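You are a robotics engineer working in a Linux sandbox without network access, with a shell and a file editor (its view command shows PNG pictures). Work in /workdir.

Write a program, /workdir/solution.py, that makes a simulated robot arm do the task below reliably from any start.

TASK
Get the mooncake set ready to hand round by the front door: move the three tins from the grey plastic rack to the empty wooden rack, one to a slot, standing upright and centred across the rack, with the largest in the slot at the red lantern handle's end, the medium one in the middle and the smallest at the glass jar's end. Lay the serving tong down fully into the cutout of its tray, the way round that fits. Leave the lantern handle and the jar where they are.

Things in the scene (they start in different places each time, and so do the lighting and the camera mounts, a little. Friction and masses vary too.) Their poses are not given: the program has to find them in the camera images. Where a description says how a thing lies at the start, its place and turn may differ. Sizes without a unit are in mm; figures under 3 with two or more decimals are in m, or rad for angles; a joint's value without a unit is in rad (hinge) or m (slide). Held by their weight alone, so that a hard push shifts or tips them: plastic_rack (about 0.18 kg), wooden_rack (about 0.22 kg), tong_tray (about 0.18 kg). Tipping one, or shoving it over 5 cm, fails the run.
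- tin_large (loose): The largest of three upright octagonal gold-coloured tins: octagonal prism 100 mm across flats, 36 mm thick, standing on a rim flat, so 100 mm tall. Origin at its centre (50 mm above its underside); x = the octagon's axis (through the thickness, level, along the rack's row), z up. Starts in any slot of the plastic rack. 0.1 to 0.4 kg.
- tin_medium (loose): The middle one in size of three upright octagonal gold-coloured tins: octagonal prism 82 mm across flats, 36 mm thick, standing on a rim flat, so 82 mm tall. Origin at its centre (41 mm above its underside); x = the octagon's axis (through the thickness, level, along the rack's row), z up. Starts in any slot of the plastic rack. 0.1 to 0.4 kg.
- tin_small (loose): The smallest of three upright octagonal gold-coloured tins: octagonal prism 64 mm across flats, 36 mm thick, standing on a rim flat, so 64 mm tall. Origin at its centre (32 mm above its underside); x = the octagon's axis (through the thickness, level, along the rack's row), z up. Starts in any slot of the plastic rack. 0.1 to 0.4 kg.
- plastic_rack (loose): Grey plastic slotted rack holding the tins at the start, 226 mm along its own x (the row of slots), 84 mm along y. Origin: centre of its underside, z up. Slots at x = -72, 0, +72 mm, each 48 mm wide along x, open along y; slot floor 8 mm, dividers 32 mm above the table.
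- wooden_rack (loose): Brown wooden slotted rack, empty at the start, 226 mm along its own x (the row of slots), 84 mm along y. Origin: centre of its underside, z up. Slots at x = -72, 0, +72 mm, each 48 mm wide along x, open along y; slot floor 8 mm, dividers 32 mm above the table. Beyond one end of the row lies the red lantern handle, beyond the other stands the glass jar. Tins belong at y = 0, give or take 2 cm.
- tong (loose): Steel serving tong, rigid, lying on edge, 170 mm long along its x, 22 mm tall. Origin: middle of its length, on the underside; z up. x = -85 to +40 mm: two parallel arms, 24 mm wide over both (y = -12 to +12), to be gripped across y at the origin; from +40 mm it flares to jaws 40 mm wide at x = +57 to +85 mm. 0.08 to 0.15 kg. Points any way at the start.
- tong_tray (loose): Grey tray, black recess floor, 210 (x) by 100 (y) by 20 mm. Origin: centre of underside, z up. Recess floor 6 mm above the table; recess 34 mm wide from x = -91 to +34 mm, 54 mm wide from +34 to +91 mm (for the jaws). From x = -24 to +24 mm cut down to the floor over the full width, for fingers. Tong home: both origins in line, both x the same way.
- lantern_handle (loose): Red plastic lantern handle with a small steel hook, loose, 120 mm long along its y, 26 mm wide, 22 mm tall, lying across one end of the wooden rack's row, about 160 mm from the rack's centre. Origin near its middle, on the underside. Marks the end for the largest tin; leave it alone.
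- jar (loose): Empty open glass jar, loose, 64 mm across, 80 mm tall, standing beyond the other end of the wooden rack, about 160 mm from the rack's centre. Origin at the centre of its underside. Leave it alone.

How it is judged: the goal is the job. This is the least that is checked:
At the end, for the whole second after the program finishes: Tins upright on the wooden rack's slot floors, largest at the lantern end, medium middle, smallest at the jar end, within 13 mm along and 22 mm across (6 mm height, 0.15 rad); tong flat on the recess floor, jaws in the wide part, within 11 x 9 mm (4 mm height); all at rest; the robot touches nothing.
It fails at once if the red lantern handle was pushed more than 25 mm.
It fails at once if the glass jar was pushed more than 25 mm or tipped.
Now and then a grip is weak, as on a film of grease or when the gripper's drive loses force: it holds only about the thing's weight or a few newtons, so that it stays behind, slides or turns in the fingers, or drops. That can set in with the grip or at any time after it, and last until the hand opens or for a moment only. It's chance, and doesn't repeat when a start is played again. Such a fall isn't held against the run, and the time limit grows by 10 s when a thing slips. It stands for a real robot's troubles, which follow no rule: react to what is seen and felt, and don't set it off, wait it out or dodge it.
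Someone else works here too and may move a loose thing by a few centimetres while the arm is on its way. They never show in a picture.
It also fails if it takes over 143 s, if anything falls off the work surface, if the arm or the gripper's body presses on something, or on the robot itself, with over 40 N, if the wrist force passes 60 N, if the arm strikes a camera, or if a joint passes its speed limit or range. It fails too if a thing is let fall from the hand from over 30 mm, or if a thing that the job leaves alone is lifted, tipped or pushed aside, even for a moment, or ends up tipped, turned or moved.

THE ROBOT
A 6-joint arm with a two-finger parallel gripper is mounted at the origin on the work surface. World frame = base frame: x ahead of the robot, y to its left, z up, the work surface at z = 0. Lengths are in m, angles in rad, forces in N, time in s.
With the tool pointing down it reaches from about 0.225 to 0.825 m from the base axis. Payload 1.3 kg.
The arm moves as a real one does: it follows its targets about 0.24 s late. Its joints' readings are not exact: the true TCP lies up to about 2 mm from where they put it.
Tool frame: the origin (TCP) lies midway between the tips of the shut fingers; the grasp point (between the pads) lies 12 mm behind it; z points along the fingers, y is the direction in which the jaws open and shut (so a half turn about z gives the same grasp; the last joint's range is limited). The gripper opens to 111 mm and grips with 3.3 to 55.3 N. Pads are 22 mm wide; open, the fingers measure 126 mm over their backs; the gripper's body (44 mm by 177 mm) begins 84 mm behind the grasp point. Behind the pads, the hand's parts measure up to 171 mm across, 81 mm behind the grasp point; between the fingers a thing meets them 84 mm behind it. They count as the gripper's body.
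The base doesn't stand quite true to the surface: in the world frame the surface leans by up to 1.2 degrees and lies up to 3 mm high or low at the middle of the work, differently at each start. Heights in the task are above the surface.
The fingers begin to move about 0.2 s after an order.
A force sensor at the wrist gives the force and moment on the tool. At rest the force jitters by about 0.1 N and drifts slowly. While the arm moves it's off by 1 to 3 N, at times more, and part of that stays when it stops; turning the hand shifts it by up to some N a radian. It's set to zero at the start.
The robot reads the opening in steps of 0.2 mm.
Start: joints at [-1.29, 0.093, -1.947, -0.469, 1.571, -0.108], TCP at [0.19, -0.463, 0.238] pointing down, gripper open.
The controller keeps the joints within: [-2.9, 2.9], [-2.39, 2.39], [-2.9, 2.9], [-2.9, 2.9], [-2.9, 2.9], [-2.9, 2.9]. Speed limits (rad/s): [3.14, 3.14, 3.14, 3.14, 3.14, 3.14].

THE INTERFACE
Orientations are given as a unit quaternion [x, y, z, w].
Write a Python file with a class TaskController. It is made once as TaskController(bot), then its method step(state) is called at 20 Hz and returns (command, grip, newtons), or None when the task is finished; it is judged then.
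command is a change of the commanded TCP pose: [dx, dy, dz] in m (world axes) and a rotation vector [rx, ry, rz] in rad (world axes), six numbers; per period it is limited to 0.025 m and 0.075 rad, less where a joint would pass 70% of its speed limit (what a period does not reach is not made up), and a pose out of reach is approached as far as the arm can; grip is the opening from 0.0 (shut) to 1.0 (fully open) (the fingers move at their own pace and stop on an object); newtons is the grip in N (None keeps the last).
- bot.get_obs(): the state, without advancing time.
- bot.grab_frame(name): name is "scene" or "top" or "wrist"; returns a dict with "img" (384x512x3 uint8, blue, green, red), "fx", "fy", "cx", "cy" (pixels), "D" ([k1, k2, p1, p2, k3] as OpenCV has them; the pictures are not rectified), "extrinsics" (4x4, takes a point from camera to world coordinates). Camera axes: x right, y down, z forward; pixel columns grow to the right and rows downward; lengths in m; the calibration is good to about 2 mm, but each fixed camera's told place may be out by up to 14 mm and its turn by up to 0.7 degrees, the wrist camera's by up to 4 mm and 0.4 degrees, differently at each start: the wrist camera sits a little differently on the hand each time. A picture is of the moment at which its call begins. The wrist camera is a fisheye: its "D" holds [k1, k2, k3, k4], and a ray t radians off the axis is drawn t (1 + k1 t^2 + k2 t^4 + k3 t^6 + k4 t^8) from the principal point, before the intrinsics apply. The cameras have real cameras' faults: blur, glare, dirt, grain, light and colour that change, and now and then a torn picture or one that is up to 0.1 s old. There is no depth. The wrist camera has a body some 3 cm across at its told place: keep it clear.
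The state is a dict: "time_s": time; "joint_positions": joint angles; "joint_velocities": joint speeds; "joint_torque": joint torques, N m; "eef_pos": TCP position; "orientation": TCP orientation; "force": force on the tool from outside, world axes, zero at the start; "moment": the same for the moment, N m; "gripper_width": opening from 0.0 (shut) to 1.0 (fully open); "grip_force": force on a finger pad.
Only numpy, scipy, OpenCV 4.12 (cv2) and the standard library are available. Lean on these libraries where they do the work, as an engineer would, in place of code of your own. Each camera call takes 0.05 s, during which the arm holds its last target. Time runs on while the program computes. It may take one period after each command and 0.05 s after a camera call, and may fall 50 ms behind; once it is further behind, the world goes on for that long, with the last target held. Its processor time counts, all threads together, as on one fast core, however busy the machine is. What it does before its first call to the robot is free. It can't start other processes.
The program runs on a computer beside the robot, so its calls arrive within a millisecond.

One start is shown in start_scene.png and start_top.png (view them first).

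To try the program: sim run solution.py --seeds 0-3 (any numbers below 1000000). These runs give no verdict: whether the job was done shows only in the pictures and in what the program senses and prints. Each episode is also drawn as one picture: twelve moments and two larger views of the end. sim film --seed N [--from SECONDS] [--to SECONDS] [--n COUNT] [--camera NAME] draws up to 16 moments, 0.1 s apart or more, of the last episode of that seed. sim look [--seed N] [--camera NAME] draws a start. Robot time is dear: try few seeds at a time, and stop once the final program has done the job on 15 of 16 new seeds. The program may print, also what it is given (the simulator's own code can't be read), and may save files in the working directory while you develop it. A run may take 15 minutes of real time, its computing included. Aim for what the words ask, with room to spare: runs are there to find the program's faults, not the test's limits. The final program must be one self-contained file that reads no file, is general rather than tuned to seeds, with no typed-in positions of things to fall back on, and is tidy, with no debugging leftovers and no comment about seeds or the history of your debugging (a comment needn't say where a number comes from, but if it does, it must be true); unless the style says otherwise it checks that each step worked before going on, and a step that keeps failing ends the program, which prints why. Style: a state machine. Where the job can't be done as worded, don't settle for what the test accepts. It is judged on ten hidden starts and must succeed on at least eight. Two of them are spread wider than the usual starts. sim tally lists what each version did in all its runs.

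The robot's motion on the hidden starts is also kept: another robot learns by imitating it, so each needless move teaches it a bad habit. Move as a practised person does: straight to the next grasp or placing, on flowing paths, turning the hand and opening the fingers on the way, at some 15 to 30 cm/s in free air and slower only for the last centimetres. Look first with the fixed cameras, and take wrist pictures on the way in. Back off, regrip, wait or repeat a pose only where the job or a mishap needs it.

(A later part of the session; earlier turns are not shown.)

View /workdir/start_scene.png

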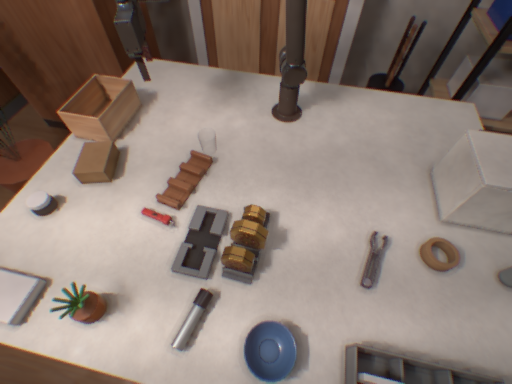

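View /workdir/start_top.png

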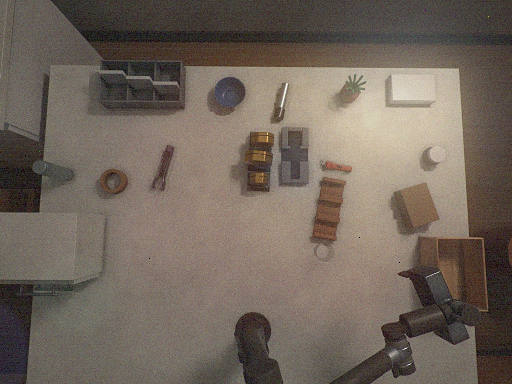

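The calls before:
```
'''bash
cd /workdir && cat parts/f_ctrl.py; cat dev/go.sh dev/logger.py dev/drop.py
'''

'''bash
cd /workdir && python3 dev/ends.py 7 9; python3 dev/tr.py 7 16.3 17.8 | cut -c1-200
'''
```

```text

# ---------------------------------------------------------------- the state machine

GRIP_FORCE = 22.0
HEADROOM = 15 * MM
RIM = {TRAY: 14 * MM, WOOD: 24 * MM, None: 10 * MM}      # how far above its resting place a thing can catch
TOUCH, BUMP = 3.5, 10.0


class State(Enum):
    SURVEY = auto()         # find everything with the fixed cameras
    CHOOSE = auto()         # plan the next pick and place
    REACH = auto()          # go to the grasp, looking on the way in
    GRIP = auto()
    CARRY = auto()          # go to the destination, watching it and the grip
    SET_DOWN = auto()       # the last centimetres, until the thing rests
    BACK_OFF = auto()       # lift a thing that has caught on something
    RELEASE = auto()
    CHECK = auto()          # see, while drawing away, how the thing lies
    FIND = auto()           # look for a thing that is not where it was thought to be
    LEAVE = auto()
    DONE = auto()


class TaskController:
    """Each state's method sets `velocity` and `opening`, and returns the next state, or None to stay."""

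    def __init__(self, bot):
        self.bot = bot
        self.handlers = {state: getattr(self, state.name.lower()) for state in State if state is not State.DONE}
        self.state, self.entered, self.fresh = State.SURVEY, 0.0, True
        self.arm = self.world = self.job = None
        self.velocity, self.opening = np.zeros(6), GRIPPER_SPAN
        self.mount_error = np.eye(4)
        self.looked_at = -np.inf
        self.todo = []
        self.failures = {}
        self.start = self.goal = None       # tool coordinates where the present move began, and where it ends
        self.track = self.held = None       # what the hand is heading for, and what it holds, in its own frame
        self.picked_at = None
        self.votes = 0.0                    # evidence that the tong points the other way

    def step(self, reading):
        self.arm = self.arm or Arm(reading)
        self.arm.update(reading, trimming=self.state not in (State.RELEASE, State.BACK_OFF))
        while self.state is not State.DONE:
            self.velocity = np.zeros(6)
            fresh, self.fresh = self.fresh, False
            if fresh:
                self.start = self.arm.reference.copy()
            following = self.handlers[self.state](fresh)
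            if following is None:
                command = self.arm.command(self.bot.get_obs()["time_s"], self.velocity)
                return command, float(np.clip(self.opening / GRIPPER_SPAN, 0, 1)), GRIP_FORCE
            self.state, self.entered, self.fresh = following, self.arm.time, True
        return None

    @property
    def elapsed(self):
        return self.arm.time - self.entered

    def retry(self, problem, state, limit=4):
        """Goes to `state` to try again, unless this problem keeps coming back."""
        self.failures[problem] = self.failures.get(problem, 0) + 1
        if self.failures[problem] > limit:
            print(f"Giving up: {problem} ({self.failures[problem]} times).")
            return State.DONE
        print(f"{self.arm.time:.1f} s: {problem}.")
        return state

    # ------------------------------------------------------------ looking

    def fixed_views(self):
        return [View(self.bot.grab_frame(name), fisheye=False) for name in ("top", "scene")]

    def wrist_view(self):
        """A wrist picture, and the parts of the hand that hide things in it."""
        self.arm.read(self.bot.get_obs())
        tool = self.arm.tool
        view = View(self.bot.grab_frame("wrist"), fisheye=True)
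        view.camera = tool @ self.mount_error @ np.linalg.inv(tool) @ view.camera
        self.looked_at = self.arm.time
        fingers = [(finger, tool @ pose((0, s * self.arm.opening / 2, 0))) for s, finger in FINGERS.items()]
        return view, fingers + [(HAND_BODY, tool)]

    def calibrate_wrist_camera(self):
        """Finds how the camera sits on the hand from where it sees the open fingers."""
        view, hand = self.wrist_view()
        tool = self.arm.tool
        fingers = Model([apply(np.linalg.inv(tool) @ T, p) for finger, T in hand[:2] for p in finger.prisms], 2 * MM)
        freedom = (3 * MM, 3 * MM, 3 * MM, 0, 0, 0.005)
        T, agreement = max((refine(view, fingers, tool @ pose((x, y, 0)), [], freedom, tool[:3, :3])
                            for x in (-2 * MM, 2 * MM) for y in (-2 * MM, 2 * MM)), key=lambda fit: fit[1])
        if agreement > 0.18:
            self.mount_error = np.linalg.inv(T) @ tool @ self.mount_error
        return agreement > 0.18

    def in_sight(self, T):
        """Whether a place lies well inside the wrist camera's view, and the hand has done most of its turning."""
        x, y, _ = apply(np.linalg.inv(self.arm.tool), T[:3, 3])
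        return -0.08 < x < 0.13 and abs(y) < 0.11 and abs(self.goal[3] - self.arm.reference[3]) < 0.7

    def picture_due(self, interval=0.15):
        return self.arm.time - self.looked_at > interval - 0.025

    def support_model(self, support):
        """A rack together with the tins that stand in it, which hide much of it."""
        model, to_support = MODELS[support], np.linalg.inv(self.world.poses[support])
        tins = self.world.tins_in(support) if support == WOOD else []
        prisms = [apply(to_support @ self.world.poses[tin], MODELS[tin].prisms[0]) for tin in tins]
        return Model(model.prisms + prisms, model.spacing, model.chroma) if tins else model

    # ------------------------------------------------------------ moving

    def clear_heights(self, path, points):
        """Things next to where the move began have just been seen; the others get a wider berth."""
        margins = {name: (15 if np.linalg.norm(T[:2, 3] - self.start[:2]) < 0.16 and name != JAR else 45) * MM
                   for name, T in self.world.poses.items()}
        return self.world.clear_heights(path, points, margins) + HEADROOM

    def travel(self, goal, points, lowest, cruise, at_least=-np.inf):
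        """Heads for a place above the goal, over whatever is in the way, and there down to `lowest` unless it is None."""
        here = self.arm.reference
        error = (goal - here) * (LEVER > 0)
        distance = np.linalg.norm(error * LEVER)
        speed = min(SPEED, stopping_speed(distance))
        if lowest is not None and distance < 12 * MM:
            height = lowest
        else:
            along = np.linspace(0, 1, 2 + int(distance / (12 * MM)))
            needed = self.clear_heights(here + along[:, None] * error, points)
            along *= distance
            glide = min(needed[-1] + 10 * MM + 0.7 * distance, max(here[2], cruise))
            arch = needed + np.minimum(0.4 * (distance - along), 15 * MM) - 0.5 * np.maximum(along - 0.1, 0)
            height = max(glide, arch.max(), at_least)
            blocked = needed - 4 * MM > here[2] + 0.1 * max(self.arm.velocity[2], 0)
            if blocked.any() and distance > 4 * MM:
                speed = min(speed, stopping_speed(along[blocked.argmax()] - 12 * MM))
        self.velocity = error / max(distance, 1e-9) * speed
        self.climb_to(height)

    def hold_over(self, goal):
        self.velocity = (goal - self.arm.reference) * (LEVER > 0) / 0.2

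    def climb_to(self, height):
        rise = height - self.arm.reference[2]
        self.velocity[2] = min(0.25, stopping_speed(rise, 0.7)) if rise > 0 else -min(0.18, stopping_speed(-rise, 0.35))

    def misalignment(self, goal, radius, lengthwise):
        """How far off the goal the hand is going to be and how far it is now, both seen from above.

        A turn counts at `radius`, and an error along the pads by the share `lengthwise`.
        """
        errors = np.array([self.arm.heading_for, self.arm.actual]) - goal
        along, across = (errors[:, :2] @ level(0, 0, 0, goal[3])[:2, :2]).T
        return np.hypot(lengthwise * along, np.abs(across) + radius * np.abs(errors[:, 3]))

    def load_points(self):
        return np.vstack([hand_points(self.job.width), apply(self.held.T, self.held.model.points[::5])])

    def holding(self):
        return self.arm.opening > self.job.width - 5 * MM

    def lost(self, how):
        self.world.poses[self.job.name] = self.arm.tool @ self.held.T
        return self.retry(f"the {self.job.name} {how}", State.FIND)

    # ------------------------------------------------------------ states

    def survey(self, fresh):
        if not self.calibrate_wrist_camera():
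            return self.retry("the wrist camera does not show the fingers clearly", State.SURVEY, 8)
        views = self.fixed_views()
        (top, scene), missing = survey(views)
        if missing:
            return self.retry(f"the fixed cameras do not show the {missing[0]} clearly", State.SURVEY, 8)
        clutter = cv2.blur(cue_maps(views[0], 0.0)["busy"], (3, 3)) > 0.7
        for name, T in top.items():
            clutter &= ~footprint(name, T, 50 * MM)
        self.world = World({name: nudged(T, (scene[name] - T)[:3, 3] / 2) for name, T in top.items()}, clutter)
        self.todo = work_order(self.world, self.arm.actual[:2])
        return State.CHOOSE

    def choose(self, fresh):
        if not self.todo:
            return State.LEAVE
        self.job = plan(self.world, self.todo[0], self.arm.reference[3])
        if self.job is None:
            return self.retry(f"the arm cannot take the {self.todo[0]} as it lies", State.DONE, 0)
        self.world.poses[self.job.name] = self.job.start
        return State.REACH

    def reach(self, fresh):
        job, arm, world = self.job, self.arm, self.world
        if fresh:
            self.track, self.votes = Track(MODELS[job.name], job.start), 0.0
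            self.goal = coordinates(job.start @ job.grasp)
        still_useful = arm.reference[2] > self.goal[2] + 8 * MM or not self.track.steady()
        if still_useful and self.in_sight(self.track.T) and self.picture_due():
            view, hand = self.wrist_view()
            others = hand + world.solids(without=[job.name])
            self.track.follow(view, others, tilt=0.08 * (tilt_of(job.start) > 0.01))
            if job.name == TONG and self.track.pictures < 4:
                other_way, agreement = best_fit(view, MODELS[TONG], half_turned(self.track.T), others, 21 * MM, 0.1, resting(8 * MM), 2)
                self.votes += agreement - self.track.agreement
                if self.votes > 0.1 and self.track.agreement > 0:
                    world.poses[TONG] = other_way
                    return self.retry("the tong points the other way", State.CHOOSE)
            world.move(job.name, self.track.T)
            self.goal = coordinates(self.track.T @ job.grasp, self.goal[3])
        if np.linalg.norm((arm.reference - self.start)[:2]) > 0.03 or self.elapsed > 0.8:
            self.opening = job.opening
        slack = min((job.opening - job.width) / 2, 12 * MM)
        goal = self.goal.copy()
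        sideways = tool_pose(goal)[:3, 1]
        goal[:2] -= sideways[:2] * sideways[2] / (1 - sideways[2] ** 2) * np.clip(arm.reference[2] - goal[2], 0, 45 * MM)
        soon, now = self.misalignment(goal, 0.02, 0.5)
        lowest = None
        if self.track.steady() and soon < 10 * MM and arm.opening > job.opening - 3 * MM:
            rim = apply(self.track.T, self.track.model.corners)[:, 2].max() + 12 * MM
            lowest = goal[2] if max(soon, now - 1.5 * slack + 8 * MM) < 0.6 * slack or arm.reference[2] < rim - 3 * MM else rim
        self.travel(goal, hand_points(job.opening), lowest, cruise=0.11)
        if np.linalg.norm(arm.push()) > BUMP:
            arm.halt()
            return self.retry(f"the hand bumped into something on its way to the {job.name}", State.FIND)
        if lowest == goal[2] and soon < 3.5 * MM and arm.reference[2] < goal[2] + 2 * MM and arm.actual[2] < goal[2] + 8 * MM:
            return State.GRIP
        if self.elapsed > 12 or self.track.misses > 6:
            return self.retry(f"the {job.name} is not where it was expected", State.FIND)

    def grip(self, fresh):
        job, arm, world = self.job, self.arm, self.world
        self.opening = 0.0
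        if arm.push()[2] > 1.5 * TOUCH:
            self.goal[2] = arm.actual[2] + 3 * MM
        self.hold_over(self.goal)
        self.climb_to(self.goal[2])
        if arm.opening < job.width - 5 * MM:
            return self.retry(f"the fingers missed the {job.name}", State.FIND)
        if arm.opening < job.width + 3 * MM and arm.squeeze > 0.6 * GRIP_FORCE:
            if job.name in world.tins_in(PLASTIC) and PLASTIC not in world.heights:
                world.measure_table(PLASTIC)
            self.picked_at = world.poses.pop(job.name)
            held = np.linalg.inv(job.grasp)
            held[[0, 2], 3] = (np.linalg.inv(arm.tool) @ self.picked_at)[[0, 2], 3]
            self.held = Track(MODELS[job.name], held)
            return State.CARRY
        if self.elapsed > 1.4:
            return self.retry(f"the fingers have no firm hold of the {job.name}", State.FIND)

    def pose_in_hand(self):
        """The held thing's pose in the tool frame, with its turn and offset ignored where they are only noise."""
        planned, seen = np.linalg.inv(self.job.grasp), self.held.T
        if self.job.width == TIN_THICKNESS:
            seen = max(tin_symmetries(seen), key=lambda T: T[:3, 2] @ planned[:3, 2])
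        turn = rotvec_between(planned, seen)[1]
        shift = (seen - planned)[:3, 3] * (1, 0, 1)
        return nudged(planned, shift, (0, np.clip(turn, -0.45, 0.45) * (abs(turn) > 0.06), 0))

    def carry(self, fresh):
        job, arm, world = self.job, self.arm, self.world
        if fresh:
            self.goal = coordinates(job.destination(world) @ job.grasp)
            self.track = Track(self.support_model(job.support), world.poses[job.support]) if job.support else None
            self.looked_at = arm.time
        if not self.holding():
            return self.lost("slipped out of the fingers")
        if arm.squeeze < 0.4 * GRIP_FORCE and np.linalg.norm((arm.tool @ self.held.T - self.picked_at)[:3, 3]) < 8 * MM:
            arm.halt()
            return self.lost("is held too weakly")
        arriving = self.track is not None and self.in_sight(job.destination(world))
        if self.picture_due(0.15 if arriving else 0.5):
            view, hand = self.wrist_view()
            self.held.follow_in_hand(view, arm.tool, hand)
            load = arm.tool @ self.held.T
            slid = (self.held.T - np.linalg.inv(job.grasp))[2, 3]
            if slid > 10 * MM and np.linalg.norm((load - self.picked_at)[:3, 3]) < 10 * MM:
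                arm.halt()
                return self.lost("stayed behind")
            if arriving:
                others = world.solids(without=[job.support, *world.tins_in(job.support)])
                self.track.follow(view, hand + others + [(self.held.model, load)])
                world.move(job.support, self.track.T)
        self.goal = goal = coordinates(job.destination(world) @ np.linalg.inv(self.pose_in_hand()), self.goal[3])
        rim = goal[2] + RIM[job.support]
        soon, now = self.misalignment(goal, *((85 * MM, 0.8) if job.name == TONG else (40 * MM, 0.3)))
        lowest = None
        if (self.track is None or self.track.steady()) and soon < 10 * MM:
            lowest = rim + 5 * MM
            if max(soon, now) < 3 * MM and arm.reference[2] < rim + 14 * MM:
                return State.SET_DOWN
        self.travel(goal, self.load_points(), lowest, cruise=goal[2] + 60 * MM)
        if self.elapsed > 0.8 and np.linalg.norm(arm.push()) > BUMP:
            arm.halt()
            return self.retry(f"the {job.name} bumped into something", State.BACK_OFF)
        if self.elapsed > 12:
            return self.retry(f"the {job.name} cannot be lined up with its place", State.BACK_OFF, 2)

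    def set_down(self, fresh):
        job, arm = self.job, self.arm
        if not self.holding():
            return self.lost("slipped out of the fingers")
        self.hold_over(self.goal)
        self.velocity[2] = -min(0.06, 0.016 + stopping_speed(arm.reference[2] - self.goal[2] - 2 * MM, 0.2))
        above = arm.actual[2] - self.goal[2]
        if arm.push()[2] > TOUCH:
            arm.halt()
            self.velocity[:] = 0
            if job.support and above > RIM[job.support] / 2 + 1 * MM:
                return self.retry(f"the {job.name} caught on the way down", State.BACK_OFF, 5)
            return State.RELEASE
        if above < -8 * MM:
            arm.halt()
            return State.RELEASE

    def back_off(self, fresh):
        self.climb_to(self.start[2] + 35 * MM)
        if self.elapsed > 0.6:
            return State.CARRY

    def release(self, fresh):
        self.opening = self.job.opening
        if self.arm.opening > self.job.width + 2 * MM:
            return State.CHECK
        if self.elapsed > 1.5:
            return self.retry("the fingers do not open", State.RELEASE, 1)

    def check(self, fresh):
        job, arm, world = self.job, self.arm, self.world
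        if fresh:
            world.poses[job.name] = job.destination(world)
            self.track = Track(MODELS[job.name], world.poses[job.name])
            if job.support:
                world.measure_table(job.support)
        self.climb_to(self.start[2] + 0.08)
        if self.picture_due():
            view, hand = self.wrist_view()
            self.track.follow(view, hand + world.solids(without=[job.name]), tilt=0.03)
        T = self.track.T
        if self.track.steady() and (is_home(world, job.name, T) if job.support else True):
            settled = np.abs(rotvec_between(job.destination(world), T)[:2]).max() < 0.1
            world.poses[job.name] = nudged(T, turn=-rotvec_between(job.destination(world), T) * (1, 1, 0)) if settled else T
            if job.support:
                self.todo.remove(job.name)
            return State.CHOOSE
        if self.elapsed > 0.9:
            return self.retry(f"the {job.name} does not lie as it should", State.FIND)

    def find(self, fresh):
        """Opens the hand, goes above where the thing should be and looks; the fixed cameras say where else to go."""
        name, arm, world = self.job.name, self.arm, self.world
        if fresh:
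            self.opening = max(self.job.opening, arm.opening)
            self.goal = arm.actual * (1, 1, 0, 1, 0, 0)
            self.goal[:2] = world.poses[name][:2, 3]
            self.goal[2] = world.table(self.goal) + 0.15
            self.goal[3] = np.clip(self.goal[3], *(base_angle(self.goal) + np.array([-2.7, 2.7])))
        if arm.opening < self.opening - 5 * MM and self.elapsed < 0.5:
            return None
        self.travel(self.goal, hand_points(self.opening), None, self.goal[2], at_least=self.goal[2])
        there = np.linalg.norm((arm.actual - self.goal) * LEVER) < 8 * MM and arm.actual[2] > self.goal[2] - 10 * MM
        if self.elapsed < (1 if there else 6):
            return None
        view, hand = self.wrist_view()
        near, others = world.poses[name][:3, 3], world.solids(without=[name])
        tins = [(MODELS[tin], world.poses[tin]) for tin in TIN_SIZE if tin != name]
        if name == TONG:
            T, agreement = fit_fallen_tong(view, near, world.table(near), hand + tins)
        else:
            spot = gold_spot(view, hand + tins, near)
            T, agreement = (None, 0.0) if spot is None else fit_fallen_tin(view, name, spot, world.table(near), hand + others)
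        if agreement > 0.2:
            world.poses[name] = T if tilt_of(T) > 0.05 else level(*T[:3, 3], yaw_of(T))
            if is_home(world, name, T):
                self.todo.remove(name)
            return State.CHOOSE
        views = self.fixed_views()
        if name == TONG:
            guesses, _ = propose(TONG, views, [world.poses] * 2)
            spots = [T[:3, 3] for T in guesses]
        else:
            spots = [spot for spot in (gold_spot(view, tins, near) for view in views) if spot is not None]
        if spots:
            world.poses[name] = level(*spots[self.failures.get(f"the {name} is not in view", 0) % len(spots)])
        return self.retry(f"the {name} is not in view", State.FIND, 5)

    def leave(self, fresh):
        clear = self.clear_heights(self.arm.actual[None], hand_points(self.arm.opening))[0]
        self.climb_to(clear + 25 * MM)
        if self.arm.actual[2] > clear + 15 * MM:
            return State.DONE
#!/bin/bash
cd /workdir; cat parts/*.py > solution.py; cat solution.py dev/logger.py $2 > dev/logged.py; dev/collect.sh dev/logged.py $1 | grep -v -e '/data/run_' -e 'printed:' | sed 's/(forces smoothed.*limit)//'


# ---- development logging
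import pickle as _pk, time as _tm
_Base = TaskController
class _Bot:
    def __init__(s, bot, out): s.b, s.out = bot, out
    def get_obs(s): return s.b.get_obs()
    def grab_frame(s, n):
        st = s.b.get_obs(); f = s.b.grab_frame(n); s.out(('frame', n, st, f)); return f
_C=[None]
_follow=Track.follow; _fih=Track.follow_in_hand
def _f(track, view, others, *a, **k):
    s=_C[0]; before = track.T; t = _tm.process_time()
    _follow(track, view, others, *a, **k)
    s.out(('follow', s.state.name, s.job.name, before, track.fits[-1] if track.fits and not track.misses else None, track.agreement, track.T, view.camera, dict(s.world.poses), s.held.T if s.state.name=='CARRY' else None, _tm.process_time()-t, track.model.prisms))
def _g(track, view, tool, hand):
    _fih(track, view, tool, hand); _C[0].out(('hand', track.T, track.agreement, track.misses, view.camera))
Track.follow=_f; Track.follow_in_hand=_g
def _wrap(fn):
    def g(view,*a):
        r=fn(view,*a); _C[0].out(('fallen',fn.__name__,view.camera,r,_C[0].job.name,dict(_C[0].world.poses))); return r
    return g
fit_fallen_tin=_wrap(fit_fallen_tin); fit_fallen_tong=_wrap(fit_fallen_tong)
class TaskController(_Base):
    def __init__(s, bot):
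        _C[0]=s
        name = '/workdir/data/run_%d.pkl' % _tm.time_ns(); print(name)
        s.f = open(name, 'wb'); s.raw = bot; s.seq=[]
        super().__init__(_Bot(bot, s.out))
    def out(s, x):
        if x[0]=='frame' and s.f.tell()>58e6: x=x[:3]+({**x[3],'img':cv2.imencode('.jpg',x[3]['img'],[1,85])[1]},)
        elif x[0]=='frame': x=x[:3]+({**x[3],'img':cv2.imencode('.jpg',x[3]['img'],[1,98,cv2.IMWRITE_JPEG_SAMPLING_FACTOR,cv2.IMWRITE_JPEG_SAMPLING_FACTOR_444])[1]},)
        _pk.dump(x, s.f); s.f.flush()
    def step(s, st):
        t = _tm.process_time(); r = super().step(st)
        if not s.seq or s.seq[-1][0]!=s.state.name: s.seq.append((s.state.name,st['time_s']))
        s.out(('step', st, s.state.name, s.job and s.job.name, s.arm.reference.copy(), s.arm.actual.copy(), s.arm.trim.copy(), s.opening, _tm.process_time()-t, getattr(s,'goal',None), getattr(s,'held',None) and s.held.T))
        if r is None:
            print(' '.join('%s@%.1f'%(a[:5].lower(),b) for a,b in s.seq), 'todo', s.todo)
            for n in ('top','scene'): s.out(('final',n,s.raw.grab_frame(n)))
        return r

_Logged = TaskController
class TaskController(_Logged):
    """Development only: lets each thing go once, part way through its carry."""
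    FRACTION={'large tin':0.5,'small tin':0.35,'medium tin':0.75,'tong':0.6}
    def step(s, st):
        r = super().step(st)
        if not hasattr(s,'dropped'): s.dropped={}
        if r is not None and s.state is State.CARRY and s.job.support and s.job.name in s.FRACTION:
            n=s.job.name; p=s.arm.actual[:2]
            f=np.linalg.norm(p-s.start[:2])/np.linalg.norm(s.goal[:2]-s.start[:2])
            if n not in s.dropped and f>s.FRACTION[n]-0.15: s.dropped[n]=s.arm.time; print('DROP',n,round(s.arm.time,1))
            if n in s.dropped and s.arm.time<s.dropped[n]+0.3: return r[0],(s.job.width+0.004)/GRIPPER_SPAN,3.3
        return r
```

```text
16.34 SET_D [ 272.9 -226.7    4.6  -57.3] [ 273.6 -226.    10.3  -57.4] tr [-2.8 -3.8  7.7] F [-0.1 -0.4 -3.4] w100.3 g22 1ms
16.39 SET_D [ 272.9 -226.7    3.8  -57.3] [ 273.5 -226.1    9.1  -57.3] tr [-2.7 -3.8  7.7] F [ 0.1 -0.2 -3. ] w100.3 g22 1ms
16.44 SET_D [ 272.9 -226.7    3.   -57.3] [ 273.4 -226.2    8.   -57.3] tr [-2.7 -3.7  7.7] F [ 0.2 -0.3 -3.1] w100.3 g22 2ms
16.49 SET_D [ 272.9 -226.7    2.2  -57.3] [ 273.3 -226.3    7.1  -57.3] tr [-2.7 -3.7  7.7] F [ 0.2 -0.2 -2.9] w100.3 g22 1ms
16.54 SET_D [ 272.9 -226.7    1.4  -57.3] [ 273.2 -226.3    6.2  -57.3] tr [-2.7 -3.7  7.7] F [ 0.2  0.1 -3.1] w100.3 g22 1ms
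16.59 SET_D [ 272.9 -226.7    0.6  -57.3] [ 273.2 -226.4    5.3  -57.3] tr [-2.6 -3.7  7.7] F [-0.  -0.2 -3. ] w100.3 g22 1ms
16.64 SET_D [ 272.9 -226.7   -0.2  -57.3] [ 273.1 -226.4    4.5  -57.3] tr [-2.6 -3.7  7.7] F [ 0.1 -0.  -3. ] w100.3 g22 1ms
16.69 SET_D [ 272.9 -226.7   -1.   -57.3] [ 273.1 -226.5    3.6  -57.3] tr [-2.6 -3.7  7.7] F [ 0.3 -0.  -3.1] w100.3 g22 1ms
16.74 SET_D [ 272.9 -226.7   -1.8  -57.3] [ 273.  -226.5    2.8  -57.3] tr [-2.6 -3.7  7.7] F [ 0.2 -0.2 -3.1] w100.3 g22 1ms
16.79 SET_D [ 272.9 -226.7   -2.6  -57.3] [ 273.1 -227.1    2.3  -58.1] tr [-2.6 -3.7  7.8] F [ 0.1 -0.5 -0.5] w100.3 g22 0ms
16.84 RELEA [ 273.2 -227.5    1.8  -58.3] [ 273.2 -227.5    1.8  -58.3] tr [-2.5 -3.9  7.9] F [-0.7  0.5  4.3] w100.3 g22 1ms
16.89 RELEA [ 273.2 -227.5    1.8  -58.3] [ 273.3 -227.8    1.6  -58.3] tr [-2.5 -3.9  7.9] F [-0.7  2.4 11.6] w100.3 g22 1ms
16.94 RELEA [ 273.2 -227.5    1.8  -58.3] [ 273.6 -228.6    1.5  -58.3] tr [-2.5 -3.9  7.9] F [-0.8  1.8 12.2] w100.1 g22 1ms
16.99 RELEA [ 273.2 -227.5    1.8  -58.3] [ 273.6 -228.6    1.5  -58.3] tr [-2.5 -3.9  7.9] F [-0.6  1.4 10.1] w100.1 g22 0ms
17.04 RELEA [ 273.2 -227.5    1.8  -58.3] [ 273.6 -228.7    1.5  -58.3] tr [-2.5 -3.9  7.9] F [-0.3  1.1  9.5] w100.1 g22 1ms
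      17.09 fit CHECK large tin [ 276.2 -232.8   14.7  -81. ] q 0.31 75ms
17.09 CHECK [ 273.2 -227.5   11.8  -58.3] [ 273.9 -227.4    0.7  -57.3] tr [-2.5 -3.9  7.9] F [ 0.8 -0.5 -0.5] w103.7 g0 86ms
17.19 CHECK [ 273.2 -227.5   19.3  -58.3] [ 275.2 -226.8    1.1  -58.4] tr [-1.8 -3.7  7.8] F [ 0.7 -0.9  0.6] w110.0 g0 1ms
      17.24 fit CHECK large tin [ 275.5 -232.6   14.5 -145.1] q 0.33 87ms
17.24 REACH [ 273.2 -227.5   42.3  -58.3] [ 274.7 -225.4    0.7  -58.5] tr [-1.7 -3.4  7.7] F [ 0.6 -0.7  1.1] w110.7 g1 223ms
17.34 FIND [ 268.9 -225.2    6.7  -58.3] [ 268.9 -225.2    4.2  -58.3] tr [-3.3 -2.8  6.7] F [-0.6 -0.7 -0.6] w111.0 g0 4ms
17.39 FIND [ 268.9 -225.2   11.7  -58.3] [ 269.6 -223.9    8.4  -58.3] tr [-3.8 -2.3  6.5] F [ 0.  -0.6 -0.9] w111.0 g0 3ms
17.44 FIND [ 268.9 -225.2   19.2  -58.3] [ 270.5 -224.1   14.2  -58.3] tr [-4.  -1.9  6.1] F [-0.4 -0.1  1. ] w111.0 g0 3ms
17.49 FIND [ 268.9 -225.2   29.2  -58.3] [ 271.8 -225.4   16.9  -58.2] tr [-3.8 -1.9  5.7] F [ 0.6 -0.9  0.6] w111.0 g0 3ms
17.54 FIND [ 269.  -225.3   41.7  -58.3] [ 270.9 -224.8   16.7  -58.2] tr [-3.7 -1.8  5.6] F [ 0.2 -0.2 -0.4] w111.0 g0 5ms
17.59 FIND [ 269.3 -225.5   54.2  -58.3] [ 268.4 -224.7   17.2  -58. ] tr [-4.  -1.7  5.7] F [-0.  -0.2 -0.9] w111.0 g0 3ms
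17.64 FIND [ 269.6 -225.9   66.7  -58.3] [ 267.9 -224.7   20.2  -58. ] tr [-4.2 -1.7  5.9] F [ 0.4 -0.2 -1.1] w111.0 g0 3ms
17.69 FIND [ 270.  -226.4   79.2  -58.3] [ 268.9 -224.7   25.8  -58. ] tr [-4.2 -1.7  6. ] F [ 0.4 -0.3 -0.8] w111.0 g0 3ms
17.74 FIND [ 270.5 -227.    90.9  -58.3] [ 269.2 -225.5   33.4  -58. ] tr [-4.2 -1.7  6.1] F [ 0.3 -0.2 -0.8] w111.0 g0 3ms
17.79 FIND [ 271.2 -227.7  101.4  -58.3] [ 268.8 -226.7   42.3  -57.9] tr [-4.2 -1.7  6.1] F [ 0.4  0.2 -1.1] w111.0 g0 3ms
```

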